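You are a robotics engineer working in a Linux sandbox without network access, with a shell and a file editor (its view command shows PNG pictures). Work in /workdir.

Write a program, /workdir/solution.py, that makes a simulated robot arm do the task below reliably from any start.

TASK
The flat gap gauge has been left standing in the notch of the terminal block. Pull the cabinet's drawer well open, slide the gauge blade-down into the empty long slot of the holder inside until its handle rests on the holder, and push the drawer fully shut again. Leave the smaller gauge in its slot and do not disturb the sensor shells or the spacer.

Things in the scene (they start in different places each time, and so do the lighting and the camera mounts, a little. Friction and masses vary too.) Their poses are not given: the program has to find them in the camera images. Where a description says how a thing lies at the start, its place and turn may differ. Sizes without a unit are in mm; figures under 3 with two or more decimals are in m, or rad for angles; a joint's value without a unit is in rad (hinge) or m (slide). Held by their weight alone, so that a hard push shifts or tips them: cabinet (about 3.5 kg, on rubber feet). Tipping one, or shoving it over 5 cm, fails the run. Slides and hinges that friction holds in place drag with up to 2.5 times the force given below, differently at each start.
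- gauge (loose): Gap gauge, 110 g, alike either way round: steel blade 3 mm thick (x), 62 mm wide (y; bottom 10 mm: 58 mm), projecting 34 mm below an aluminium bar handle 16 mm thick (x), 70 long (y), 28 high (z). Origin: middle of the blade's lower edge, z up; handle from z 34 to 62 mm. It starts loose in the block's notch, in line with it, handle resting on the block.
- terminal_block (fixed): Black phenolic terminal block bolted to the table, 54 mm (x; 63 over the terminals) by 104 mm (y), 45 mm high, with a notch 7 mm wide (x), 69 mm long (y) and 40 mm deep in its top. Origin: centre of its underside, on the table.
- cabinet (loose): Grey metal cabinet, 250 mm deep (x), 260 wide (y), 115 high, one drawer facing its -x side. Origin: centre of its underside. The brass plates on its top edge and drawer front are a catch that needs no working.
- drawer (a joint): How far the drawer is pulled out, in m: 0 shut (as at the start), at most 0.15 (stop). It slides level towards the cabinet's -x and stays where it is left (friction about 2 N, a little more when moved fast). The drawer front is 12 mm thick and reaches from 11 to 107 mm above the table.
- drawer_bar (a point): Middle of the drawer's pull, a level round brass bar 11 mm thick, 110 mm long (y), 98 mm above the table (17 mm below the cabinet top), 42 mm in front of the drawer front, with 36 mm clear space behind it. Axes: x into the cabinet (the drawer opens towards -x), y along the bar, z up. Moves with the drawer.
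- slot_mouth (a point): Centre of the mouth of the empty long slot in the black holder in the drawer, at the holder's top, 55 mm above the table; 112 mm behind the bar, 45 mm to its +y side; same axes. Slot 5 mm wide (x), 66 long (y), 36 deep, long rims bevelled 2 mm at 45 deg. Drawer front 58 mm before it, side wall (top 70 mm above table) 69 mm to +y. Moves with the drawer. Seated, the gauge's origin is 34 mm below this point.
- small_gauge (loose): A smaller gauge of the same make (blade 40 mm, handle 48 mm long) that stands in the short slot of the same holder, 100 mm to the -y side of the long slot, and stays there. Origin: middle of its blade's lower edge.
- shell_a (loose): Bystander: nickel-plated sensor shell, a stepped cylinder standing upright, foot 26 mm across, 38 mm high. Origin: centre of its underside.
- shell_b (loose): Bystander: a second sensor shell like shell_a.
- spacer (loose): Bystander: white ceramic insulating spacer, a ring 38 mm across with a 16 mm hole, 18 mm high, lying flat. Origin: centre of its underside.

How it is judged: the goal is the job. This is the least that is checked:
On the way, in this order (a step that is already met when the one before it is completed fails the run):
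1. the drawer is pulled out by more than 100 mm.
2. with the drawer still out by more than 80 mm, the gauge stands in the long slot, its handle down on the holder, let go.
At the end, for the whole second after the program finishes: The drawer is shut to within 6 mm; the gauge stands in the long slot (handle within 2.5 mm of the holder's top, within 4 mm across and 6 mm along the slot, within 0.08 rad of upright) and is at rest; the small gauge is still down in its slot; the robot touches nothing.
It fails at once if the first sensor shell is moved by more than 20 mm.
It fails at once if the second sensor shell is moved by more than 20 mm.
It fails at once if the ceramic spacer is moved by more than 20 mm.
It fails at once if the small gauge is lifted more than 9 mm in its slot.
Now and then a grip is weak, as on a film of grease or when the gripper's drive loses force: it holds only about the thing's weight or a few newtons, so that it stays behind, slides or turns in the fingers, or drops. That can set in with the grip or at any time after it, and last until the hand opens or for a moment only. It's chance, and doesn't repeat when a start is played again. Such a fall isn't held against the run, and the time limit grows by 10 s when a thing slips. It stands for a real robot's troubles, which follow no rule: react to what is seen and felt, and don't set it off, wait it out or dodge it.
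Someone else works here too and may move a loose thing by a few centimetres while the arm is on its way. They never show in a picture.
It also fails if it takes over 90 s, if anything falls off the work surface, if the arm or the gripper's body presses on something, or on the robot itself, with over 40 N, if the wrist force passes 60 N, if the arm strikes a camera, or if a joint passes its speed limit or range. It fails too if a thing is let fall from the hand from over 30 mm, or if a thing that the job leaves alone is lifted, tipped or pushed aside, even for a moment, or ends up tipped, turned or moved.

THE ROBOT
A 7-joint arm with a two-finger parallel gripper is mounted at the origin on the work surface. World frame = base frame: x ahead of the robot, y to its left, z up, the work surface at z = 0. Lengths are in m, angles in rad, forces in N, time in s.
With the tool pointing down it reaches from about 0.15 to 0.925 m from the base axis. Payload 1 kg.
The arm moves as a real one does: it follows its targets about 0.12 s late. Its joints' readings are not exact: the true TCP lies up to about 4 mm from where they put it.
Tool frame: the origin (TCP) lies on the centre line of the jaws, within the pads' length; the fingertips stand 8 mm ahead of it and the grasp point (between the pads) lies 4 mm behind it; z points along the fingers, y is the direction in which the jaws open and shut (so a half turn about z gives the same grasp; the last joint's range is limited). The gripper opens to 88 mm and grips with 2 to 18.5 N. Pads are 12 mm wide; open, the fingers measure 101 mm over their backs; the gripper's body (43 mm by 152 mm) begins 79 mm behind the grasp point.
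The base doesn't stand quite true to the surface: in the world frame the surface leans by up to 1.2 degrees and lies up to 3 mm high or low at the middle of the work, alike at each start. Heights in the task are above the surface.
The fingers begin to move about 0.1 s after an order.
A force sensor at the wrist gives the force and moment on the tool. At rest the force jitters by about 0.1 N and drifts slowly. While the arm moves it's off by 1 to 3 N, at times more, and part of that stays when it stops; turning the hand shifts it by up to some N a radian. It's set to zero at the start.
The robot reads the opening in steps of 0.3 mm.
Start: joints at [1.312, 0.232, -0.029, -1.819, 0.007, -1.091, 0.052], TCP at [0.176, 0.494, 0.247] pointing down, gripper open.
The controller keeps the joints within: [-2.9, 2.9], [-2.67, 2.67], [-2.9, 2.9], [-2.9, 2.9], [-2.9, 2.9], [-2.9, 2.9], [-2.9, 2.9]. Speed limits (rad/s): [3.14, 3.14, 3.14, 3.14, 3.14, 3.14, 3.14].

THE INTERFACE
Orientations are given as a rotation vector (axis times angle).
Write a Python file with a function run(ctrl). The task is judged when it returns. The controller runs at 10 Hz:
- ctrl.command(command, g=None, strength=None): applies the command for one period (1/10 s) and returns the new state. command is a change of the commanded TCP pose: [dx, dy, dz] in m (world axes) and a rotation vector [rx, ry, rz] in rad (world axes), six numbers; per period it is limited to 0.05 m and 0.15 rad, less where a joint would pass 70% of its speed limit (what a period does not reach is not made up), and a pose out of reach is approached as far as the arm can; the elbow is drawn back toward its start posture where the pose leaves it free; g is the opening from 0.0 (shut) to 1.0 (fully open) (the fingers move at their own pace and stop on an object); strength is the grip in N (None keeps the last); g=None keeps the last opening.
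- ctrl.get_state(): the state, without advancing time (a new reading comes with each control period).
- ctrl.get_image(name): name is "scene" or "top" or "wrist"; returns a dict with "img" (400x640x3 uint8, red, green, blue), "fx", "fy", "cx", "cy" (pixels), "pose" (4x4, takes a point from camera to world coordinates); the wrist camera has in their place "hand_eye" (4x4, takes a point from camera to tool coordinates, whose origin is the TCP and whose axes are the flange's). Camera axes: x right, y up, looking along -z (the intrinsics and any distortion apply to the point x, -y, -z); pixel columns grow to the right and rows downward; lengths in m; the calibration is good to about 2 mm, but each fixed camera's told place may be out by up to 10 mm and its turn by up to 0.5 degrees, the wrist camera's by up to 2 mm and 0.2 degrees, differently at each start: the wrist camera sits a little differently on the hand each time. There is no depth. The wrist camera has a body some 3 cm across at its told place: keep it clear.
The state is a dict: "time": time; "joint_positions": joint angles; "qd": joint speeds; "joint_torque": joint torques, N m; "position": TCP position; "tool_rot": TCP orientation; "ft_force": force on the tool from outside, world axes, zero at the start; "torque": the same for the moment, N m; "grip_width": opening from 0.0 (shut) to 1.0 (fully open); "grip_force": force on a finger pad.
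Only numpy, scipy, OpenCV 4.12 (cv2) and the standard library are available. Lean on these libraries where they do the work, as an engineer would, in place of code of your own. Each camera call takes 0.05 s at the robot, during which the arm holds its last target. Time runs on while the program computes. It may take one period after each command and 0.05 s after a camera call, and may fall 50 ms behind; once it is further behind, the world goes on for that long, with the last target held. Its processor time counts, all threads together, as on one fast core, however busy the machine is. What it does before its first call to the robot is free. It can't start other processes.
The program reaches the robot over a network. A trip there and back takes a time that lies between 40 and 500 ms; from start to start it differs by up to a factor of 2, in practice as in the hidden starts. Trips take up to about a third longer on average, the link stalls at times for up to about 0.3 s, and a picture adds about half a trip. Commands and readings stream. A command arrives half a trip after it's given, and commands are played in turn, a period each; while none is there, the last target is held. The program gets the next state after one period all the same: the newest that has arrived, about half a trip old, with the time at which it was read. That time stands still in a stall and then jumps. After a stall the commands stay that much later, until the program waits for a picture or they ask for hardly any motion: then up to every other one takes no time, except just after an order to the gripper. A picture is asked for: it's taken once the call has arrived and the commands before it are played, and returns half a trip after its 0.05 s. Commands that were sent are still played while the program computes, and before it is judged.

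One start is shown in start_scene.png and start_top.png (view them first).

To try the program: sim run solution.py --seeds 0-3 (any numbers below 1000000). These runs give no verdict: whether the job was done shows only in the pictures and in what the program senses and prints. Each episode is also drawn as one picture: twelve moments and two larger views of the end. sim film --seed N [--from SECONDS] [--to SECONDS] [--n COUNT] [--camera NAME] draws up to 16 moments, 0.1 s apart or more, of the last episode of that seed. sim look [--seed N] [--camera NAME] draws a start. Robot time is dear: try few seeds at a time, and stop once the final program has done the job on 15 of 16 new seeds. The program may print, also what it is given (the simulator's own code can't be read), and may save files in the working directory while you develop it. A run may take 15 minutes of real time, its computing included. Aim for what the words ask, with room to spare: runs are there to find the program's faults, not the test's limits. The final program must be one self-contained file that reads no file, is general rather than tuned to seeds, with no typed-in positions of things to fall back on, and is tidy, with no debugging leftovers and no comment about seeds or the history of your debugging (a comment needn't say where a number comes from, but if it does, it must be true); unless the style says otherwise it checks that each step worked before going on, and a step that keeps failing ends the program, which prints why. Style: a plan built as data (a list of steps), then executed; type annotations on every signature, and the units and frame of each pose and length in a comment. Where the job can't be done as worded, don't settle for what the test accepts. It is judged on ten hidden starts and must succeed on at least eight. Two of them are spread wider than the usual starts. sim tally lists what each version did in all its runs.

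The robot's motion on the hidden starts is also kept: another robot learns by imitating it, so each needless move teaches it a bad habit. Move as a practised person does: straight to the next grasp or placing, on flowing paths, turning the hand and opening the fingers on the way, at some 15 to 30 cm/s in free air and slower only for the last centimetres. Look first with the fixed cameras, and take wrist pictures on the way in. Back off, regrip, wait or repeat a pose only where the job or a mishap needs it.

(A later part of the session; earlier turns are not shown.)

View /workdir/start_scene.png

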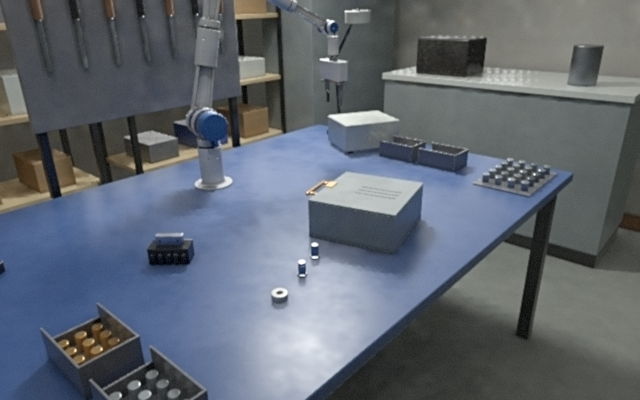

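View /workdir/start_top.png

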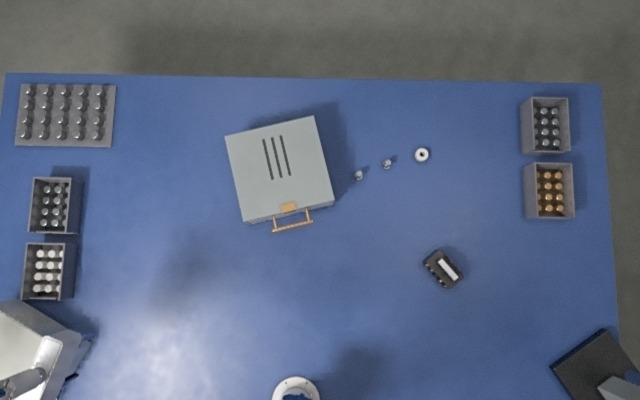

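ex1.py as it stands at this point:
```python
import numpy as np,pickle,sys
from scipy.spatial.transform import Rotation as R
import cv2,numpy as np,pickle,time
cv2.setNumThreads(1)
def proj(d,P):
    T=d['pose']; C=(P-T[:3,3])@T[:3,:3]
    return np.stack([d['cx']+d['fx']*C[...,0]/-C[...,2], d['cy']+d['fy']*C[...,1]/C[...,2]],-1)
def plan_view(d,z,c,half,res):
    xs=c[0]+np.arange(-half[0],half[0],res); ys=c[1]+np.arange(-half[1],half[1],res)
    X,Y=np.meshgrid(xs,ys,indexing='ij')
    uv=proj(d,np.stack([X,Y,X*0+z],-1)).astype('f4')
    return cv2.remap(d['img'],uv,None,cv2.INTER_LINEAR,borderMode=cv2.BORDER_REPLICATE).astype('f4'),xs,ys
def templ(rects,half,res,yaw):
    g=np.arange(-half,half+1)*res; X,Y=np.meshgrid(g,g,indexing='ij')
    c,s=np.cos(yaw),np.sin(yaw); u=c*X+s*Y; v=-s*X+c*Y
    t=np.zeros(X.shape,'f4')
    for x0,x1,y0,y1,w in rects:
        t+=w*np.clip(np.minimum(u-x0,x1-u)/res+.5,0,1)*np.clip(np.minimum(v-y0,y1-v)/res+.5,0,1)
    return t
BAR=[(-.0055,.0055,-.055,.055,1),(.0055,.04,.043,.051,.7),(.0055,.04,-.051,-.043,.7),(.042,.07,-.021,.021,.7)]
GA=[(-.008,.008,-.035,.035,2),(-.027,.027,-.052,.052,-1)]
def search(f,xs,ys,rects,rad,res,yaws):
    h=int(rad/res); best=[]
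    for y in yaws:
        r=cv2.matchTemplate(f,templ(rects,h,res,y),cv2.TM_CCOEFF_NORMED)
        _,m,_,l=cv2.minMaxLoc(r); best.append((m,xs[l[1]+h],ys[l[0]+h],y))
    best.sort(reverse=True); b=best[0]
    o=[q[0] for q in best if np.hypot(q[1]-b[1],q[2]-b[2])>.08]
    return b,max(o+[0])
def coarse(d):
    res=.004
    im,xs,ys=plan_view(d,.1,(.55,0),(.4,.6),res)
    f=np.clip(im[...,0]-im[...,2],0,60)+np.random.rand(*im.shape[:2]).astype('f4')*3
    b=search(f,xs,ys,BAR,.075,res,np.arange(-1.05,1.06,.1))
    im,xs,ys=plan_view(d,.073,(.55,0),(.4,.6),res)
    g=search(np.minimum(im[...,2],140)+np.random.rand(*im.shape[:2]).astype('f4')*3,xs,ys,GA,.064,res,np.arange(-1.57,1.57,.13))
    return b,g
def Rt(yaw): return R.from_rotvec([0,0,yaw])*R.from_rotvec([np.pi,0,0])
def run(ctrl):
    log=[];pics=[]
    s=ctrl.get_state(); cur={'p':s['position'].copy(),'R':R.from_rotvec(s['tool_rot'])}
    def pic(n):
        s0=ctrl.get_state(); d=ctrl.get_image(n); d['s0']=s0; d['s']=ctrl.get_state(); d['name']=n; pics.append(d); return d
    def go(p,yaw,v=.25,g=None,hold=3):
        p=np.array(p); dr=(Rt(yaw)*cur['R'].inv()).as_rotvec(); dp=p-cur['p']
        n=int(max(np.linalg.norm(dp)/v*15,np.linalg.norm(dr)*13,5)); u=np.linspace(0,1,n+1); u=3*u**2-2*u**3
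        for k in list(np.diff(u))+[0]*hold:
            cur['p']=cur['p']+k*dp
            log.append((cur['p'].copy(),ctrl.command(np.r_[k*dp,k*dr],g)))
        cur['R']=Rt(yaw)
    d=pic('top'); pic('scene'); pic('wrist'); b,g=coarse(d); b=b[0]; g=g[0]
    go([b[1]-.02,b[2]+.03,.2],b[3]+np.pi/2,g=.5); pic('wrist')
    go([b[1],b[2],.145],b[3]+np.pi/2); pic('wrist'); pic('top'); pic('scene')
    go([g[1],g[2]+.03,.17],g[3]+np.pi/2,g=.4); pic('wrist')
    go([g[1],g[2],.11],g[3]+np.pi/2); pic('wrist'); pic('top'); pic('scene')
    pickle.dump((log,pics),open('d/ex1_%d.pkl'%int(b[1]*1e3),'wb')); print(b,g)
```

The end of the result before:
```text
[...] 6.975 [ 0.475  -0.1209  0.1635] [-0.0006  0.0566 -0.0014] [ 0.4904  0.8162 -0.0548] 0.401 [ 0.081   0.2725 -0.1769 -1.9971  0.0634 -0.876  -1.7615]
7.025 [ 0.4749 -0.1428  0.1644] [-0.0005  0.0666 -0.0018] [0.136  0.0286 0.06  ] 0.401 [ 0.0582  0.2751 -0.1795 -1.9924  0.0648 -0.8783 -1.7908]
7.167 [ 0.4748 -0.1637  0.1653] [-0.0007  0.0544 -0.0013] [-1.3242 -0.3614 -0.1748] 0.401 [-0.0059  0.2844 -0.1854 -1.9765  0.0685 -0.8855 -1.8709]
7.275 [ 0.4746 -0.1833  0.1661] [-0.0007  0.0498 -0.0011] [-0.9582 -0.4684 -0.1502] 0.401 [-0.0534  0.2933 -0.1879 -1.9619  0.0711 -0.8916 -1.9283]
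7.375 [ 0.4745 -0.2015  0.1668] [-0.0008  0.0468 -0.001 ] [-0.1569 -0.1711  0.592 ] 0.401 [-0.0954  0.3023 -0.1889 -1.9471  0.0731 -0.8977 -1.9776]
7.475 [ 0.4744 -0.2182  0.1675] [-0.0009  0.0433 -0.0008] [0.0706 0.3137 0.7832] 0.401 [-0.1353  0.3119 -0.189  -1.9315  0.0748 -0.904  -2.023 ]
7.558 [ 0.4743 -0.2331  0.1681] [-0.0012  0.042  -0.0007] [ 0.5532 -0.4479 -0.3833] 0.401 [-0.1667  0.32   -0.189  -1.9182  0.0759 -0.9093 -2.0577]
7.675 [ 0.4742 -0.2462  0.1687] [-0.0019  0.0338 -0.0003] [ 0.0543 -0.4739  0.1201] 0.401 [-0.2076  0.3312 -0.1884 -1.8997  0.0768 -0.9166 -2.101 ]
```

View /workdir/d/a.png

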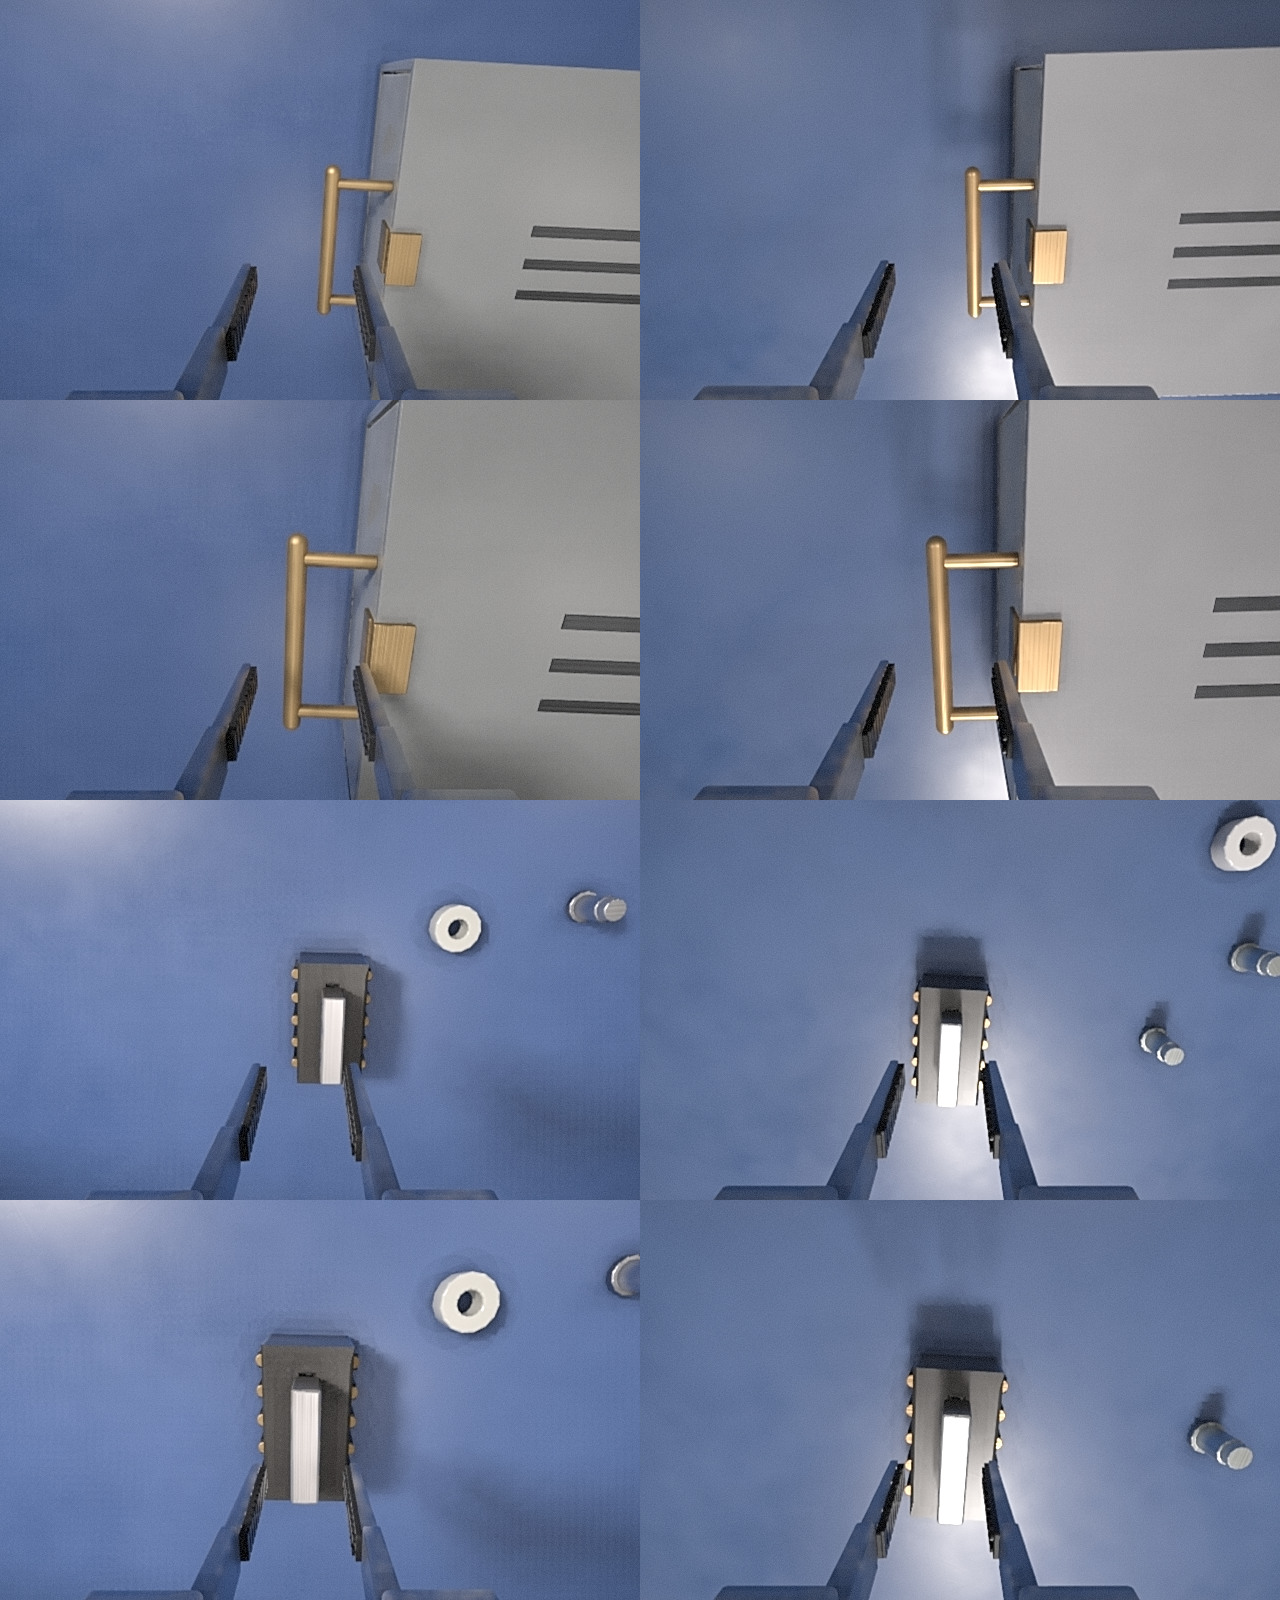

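```bash
cd /workdir; python3 -c "
import pickle,cv2,numpy as np
rows=[]
for f in ('578','478'):
  log,p=pickle.load(open(f'd/ex1_{f}.pkl','rb'))
  w=[q['img'] for q in p if q['name']=='wrist']
  z=lambda a:cv2.resize(a,None,fx=3.2,fy=3.2,interpolation=cv2.INTER_CUBIC)
  rows.append(np.hstack([z(w[2][120:400,220:440]),z(w[4][120:400,220:400]),z(np.vstack([w[0][250:390,130:240],w[0][250:390,380:490]]))]))
cv2.imwrite('d/a.png',np.vstack(rows)[...,::-1])
"
```

View /workdir/d/a.png

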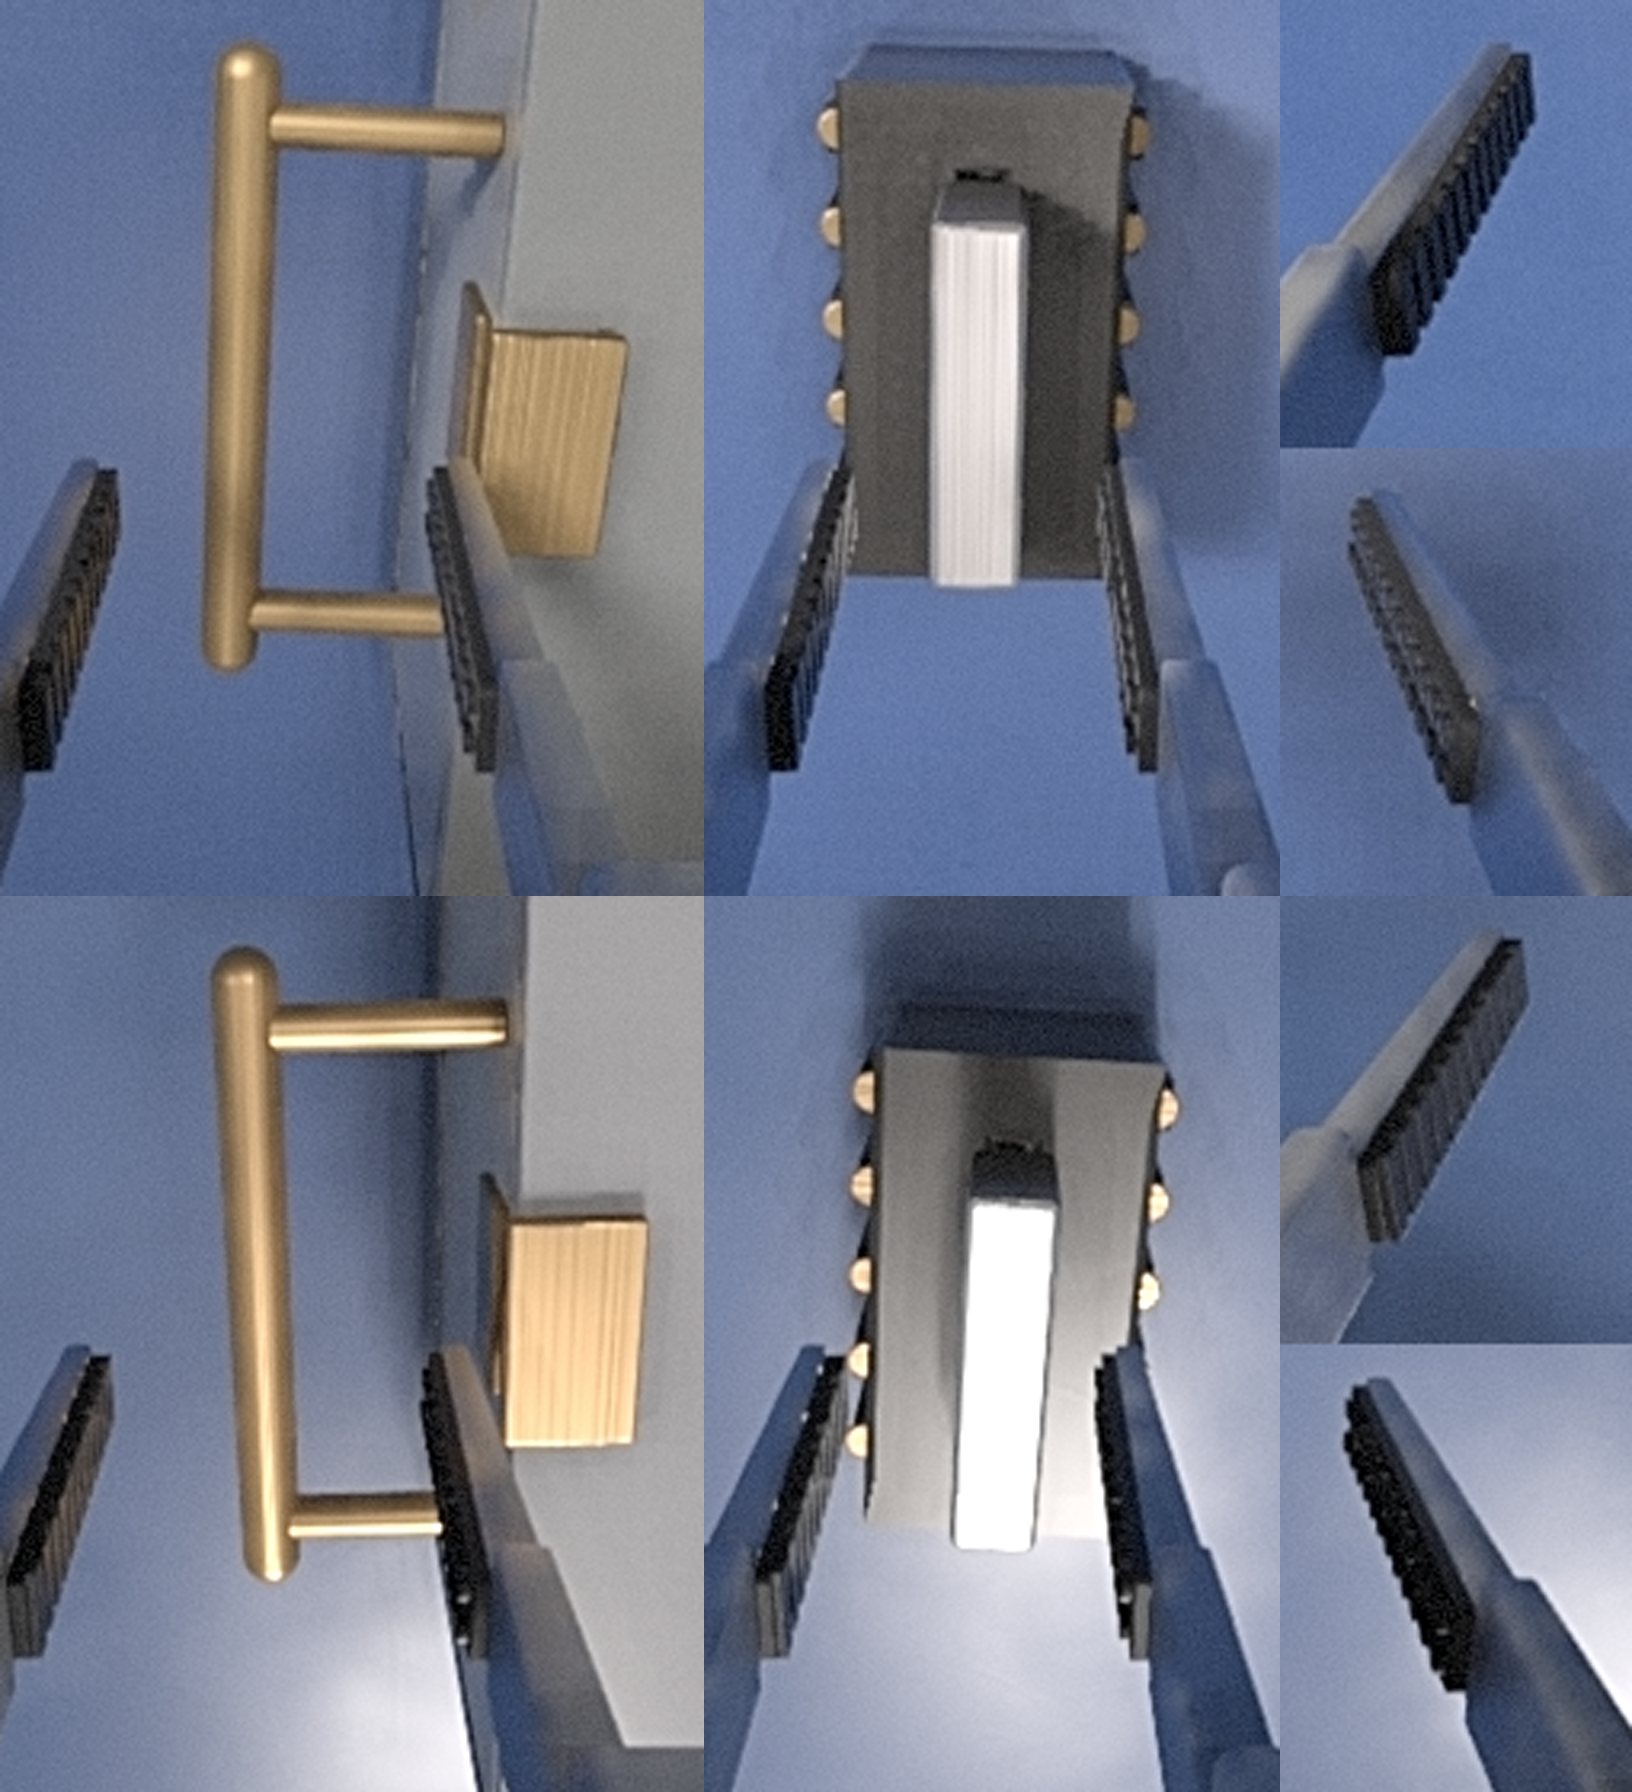

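```bash
cd /workdir; python3 - <<'E'
s=open('ex1.py').read()
s=s[:s.index("    d=pic('top')")]+'''
    def wp():
        d=pic('wrist'); T=np.eye(4); T[:3,:3]=R.from_rotvec(d['s']['tool_rot']).as_matrix(); T[:3,3]=d['s']['position']; d['pose']=T@d['hand_eye']; return d
    d=pic('top'); pic('scene'); wp(); b,g=coarse(d); b=b[0]; g=g[0]
    go([b[1],b[2],.15],b[3]+np.pi/2,g=.4); d=wp()
    im,xs,ys=plan_view(d,.098,b[1:3],(.1,.1),.001)
    b=search(np.clip(im[...,0]-im[...,2],0,60),xs,ys,BAR[:3],.07,.001,b[3]+np.arange(-.12,.12,.01))[0]
    ex=np.array([np.cos(b[3]),np.sin(b[3]),0]); ey=np.array([-ex[1],ex[0],0]); B=np.array([b[1],b[2],.094]); Y=b[3]+np.pi/2; Z=np.array([0,0,1.])
    go(B,Y,v=.1); wp(); go(B,Y,g=0,hold=2); wp()
    B=B-.135*ex; go(B,Y,v=.12); wp(); go(B,Y,g=.4,hold=0)
    go(B+.05*Z,Y); wp(); S=B+.112*ex+.045*ey; S[2]=.055
    go(S+.11*Z,Y); wp(); pic('top')
    go([g[1],g[2],.13],g[3]+np.pi/2,g=.5); d=wp()
    im,xs,ys=plan_view(d,.073,g[1:3],(.08,.08),.001)
    g=search(im[...,0].copy(),xs,ys,[GA[0]],.045,.001,g[3]+np.arange(-.2,.2,.01))[0]
    G=np.array([g[1],g[2],.06]); y=g[3]+np.pi/2
    go(G,y,v=.1); wp(); go(G,y,g=0,hold=2); wp(); go(G+.05*Z,y,v=.1); wp(); go(G+.12*Z,y); wp()
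    go(S+.125*Z,Y); wp();pic('top');pic('scene'); go(S+.085*Z,Y); wp(); go(S+.062*Z,Y); wp()
    pickle.dump((log,pics),open('d/ex2_%d.pkl'%int(b[1]*1e3),'wb')); print(b,g)
'''
s=s.replace("np.r_[k*dp,k*dr],g)","np.r_[k*dp,k*dr],g,18.5)")
open('ex2.py','w').write(s)
E
sim run ex2.py --seeds 0; sim run ex2.py --seeds 3; python3 -c "
import pickle,cv2,numpy as np,glob
for k,f in enumerate(sorted(glob.glob('d/ex2_*'))):
  log,p=pickle.load(open(f,'rb')); print(f)
  w=[q['img'] for q in p if q['name']=='wrist'][2:]
  w=w[1:5]+w[6:]+[w[0]]
  cv2.imwrite(f'd/a{k}.png',np.vstack([np.hstack(w[i:i+3]) for i in range(0,12,3)])[...,::-1])
"
```

```text
seed 0: ran (26.82 s, 0.05 s of it while the program computed)
  peaks (forces smoothed over 0.04 s; joint_speed as a share of its limit): {'wrist_N': 7.2, 'joint_speed': 0.22}
  printed:
    (0.6322330236434937, np.float64(0.5720000000000005), np.float64(0.12300000000000075), np.float64(-0.11000000000000029)) (0.8832561373710632, np.float64(0.5200000000000005), np.float64(-0.27499999999999963), np.float64(-0.679999999999999))
seed 0 drawn, picture: /workdir/pics/film_4_0.png
1 run
seed 3: ran (25.88 s, 0.05 s of it while the program computed)
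  peaks (forces smoothed over 0.04 s; joint_speed as a share of its limit): {'wrist_N': 12.0, 'joint_speed': 0.26}
  printed:
    (0.6310857534408569, np.float64(0.5630000000000005), np.float64(0.09400000000000072), np.float64(0.17999999999999977)) (0.8015651702880859, np.float64(0.46600000000000036), np.float64(-0.30199999999999966), np.float64(-0.16999999999999865))
seed 3 drawn, picture: /workdir/pics/film_5_3.png
1 run
d/ex2_563.pkl
d/ex2_572.pkl
```

View /workdir/d/a0.png

View /workdir/d/a1.png

View /workdir/pics/film_4_0.png

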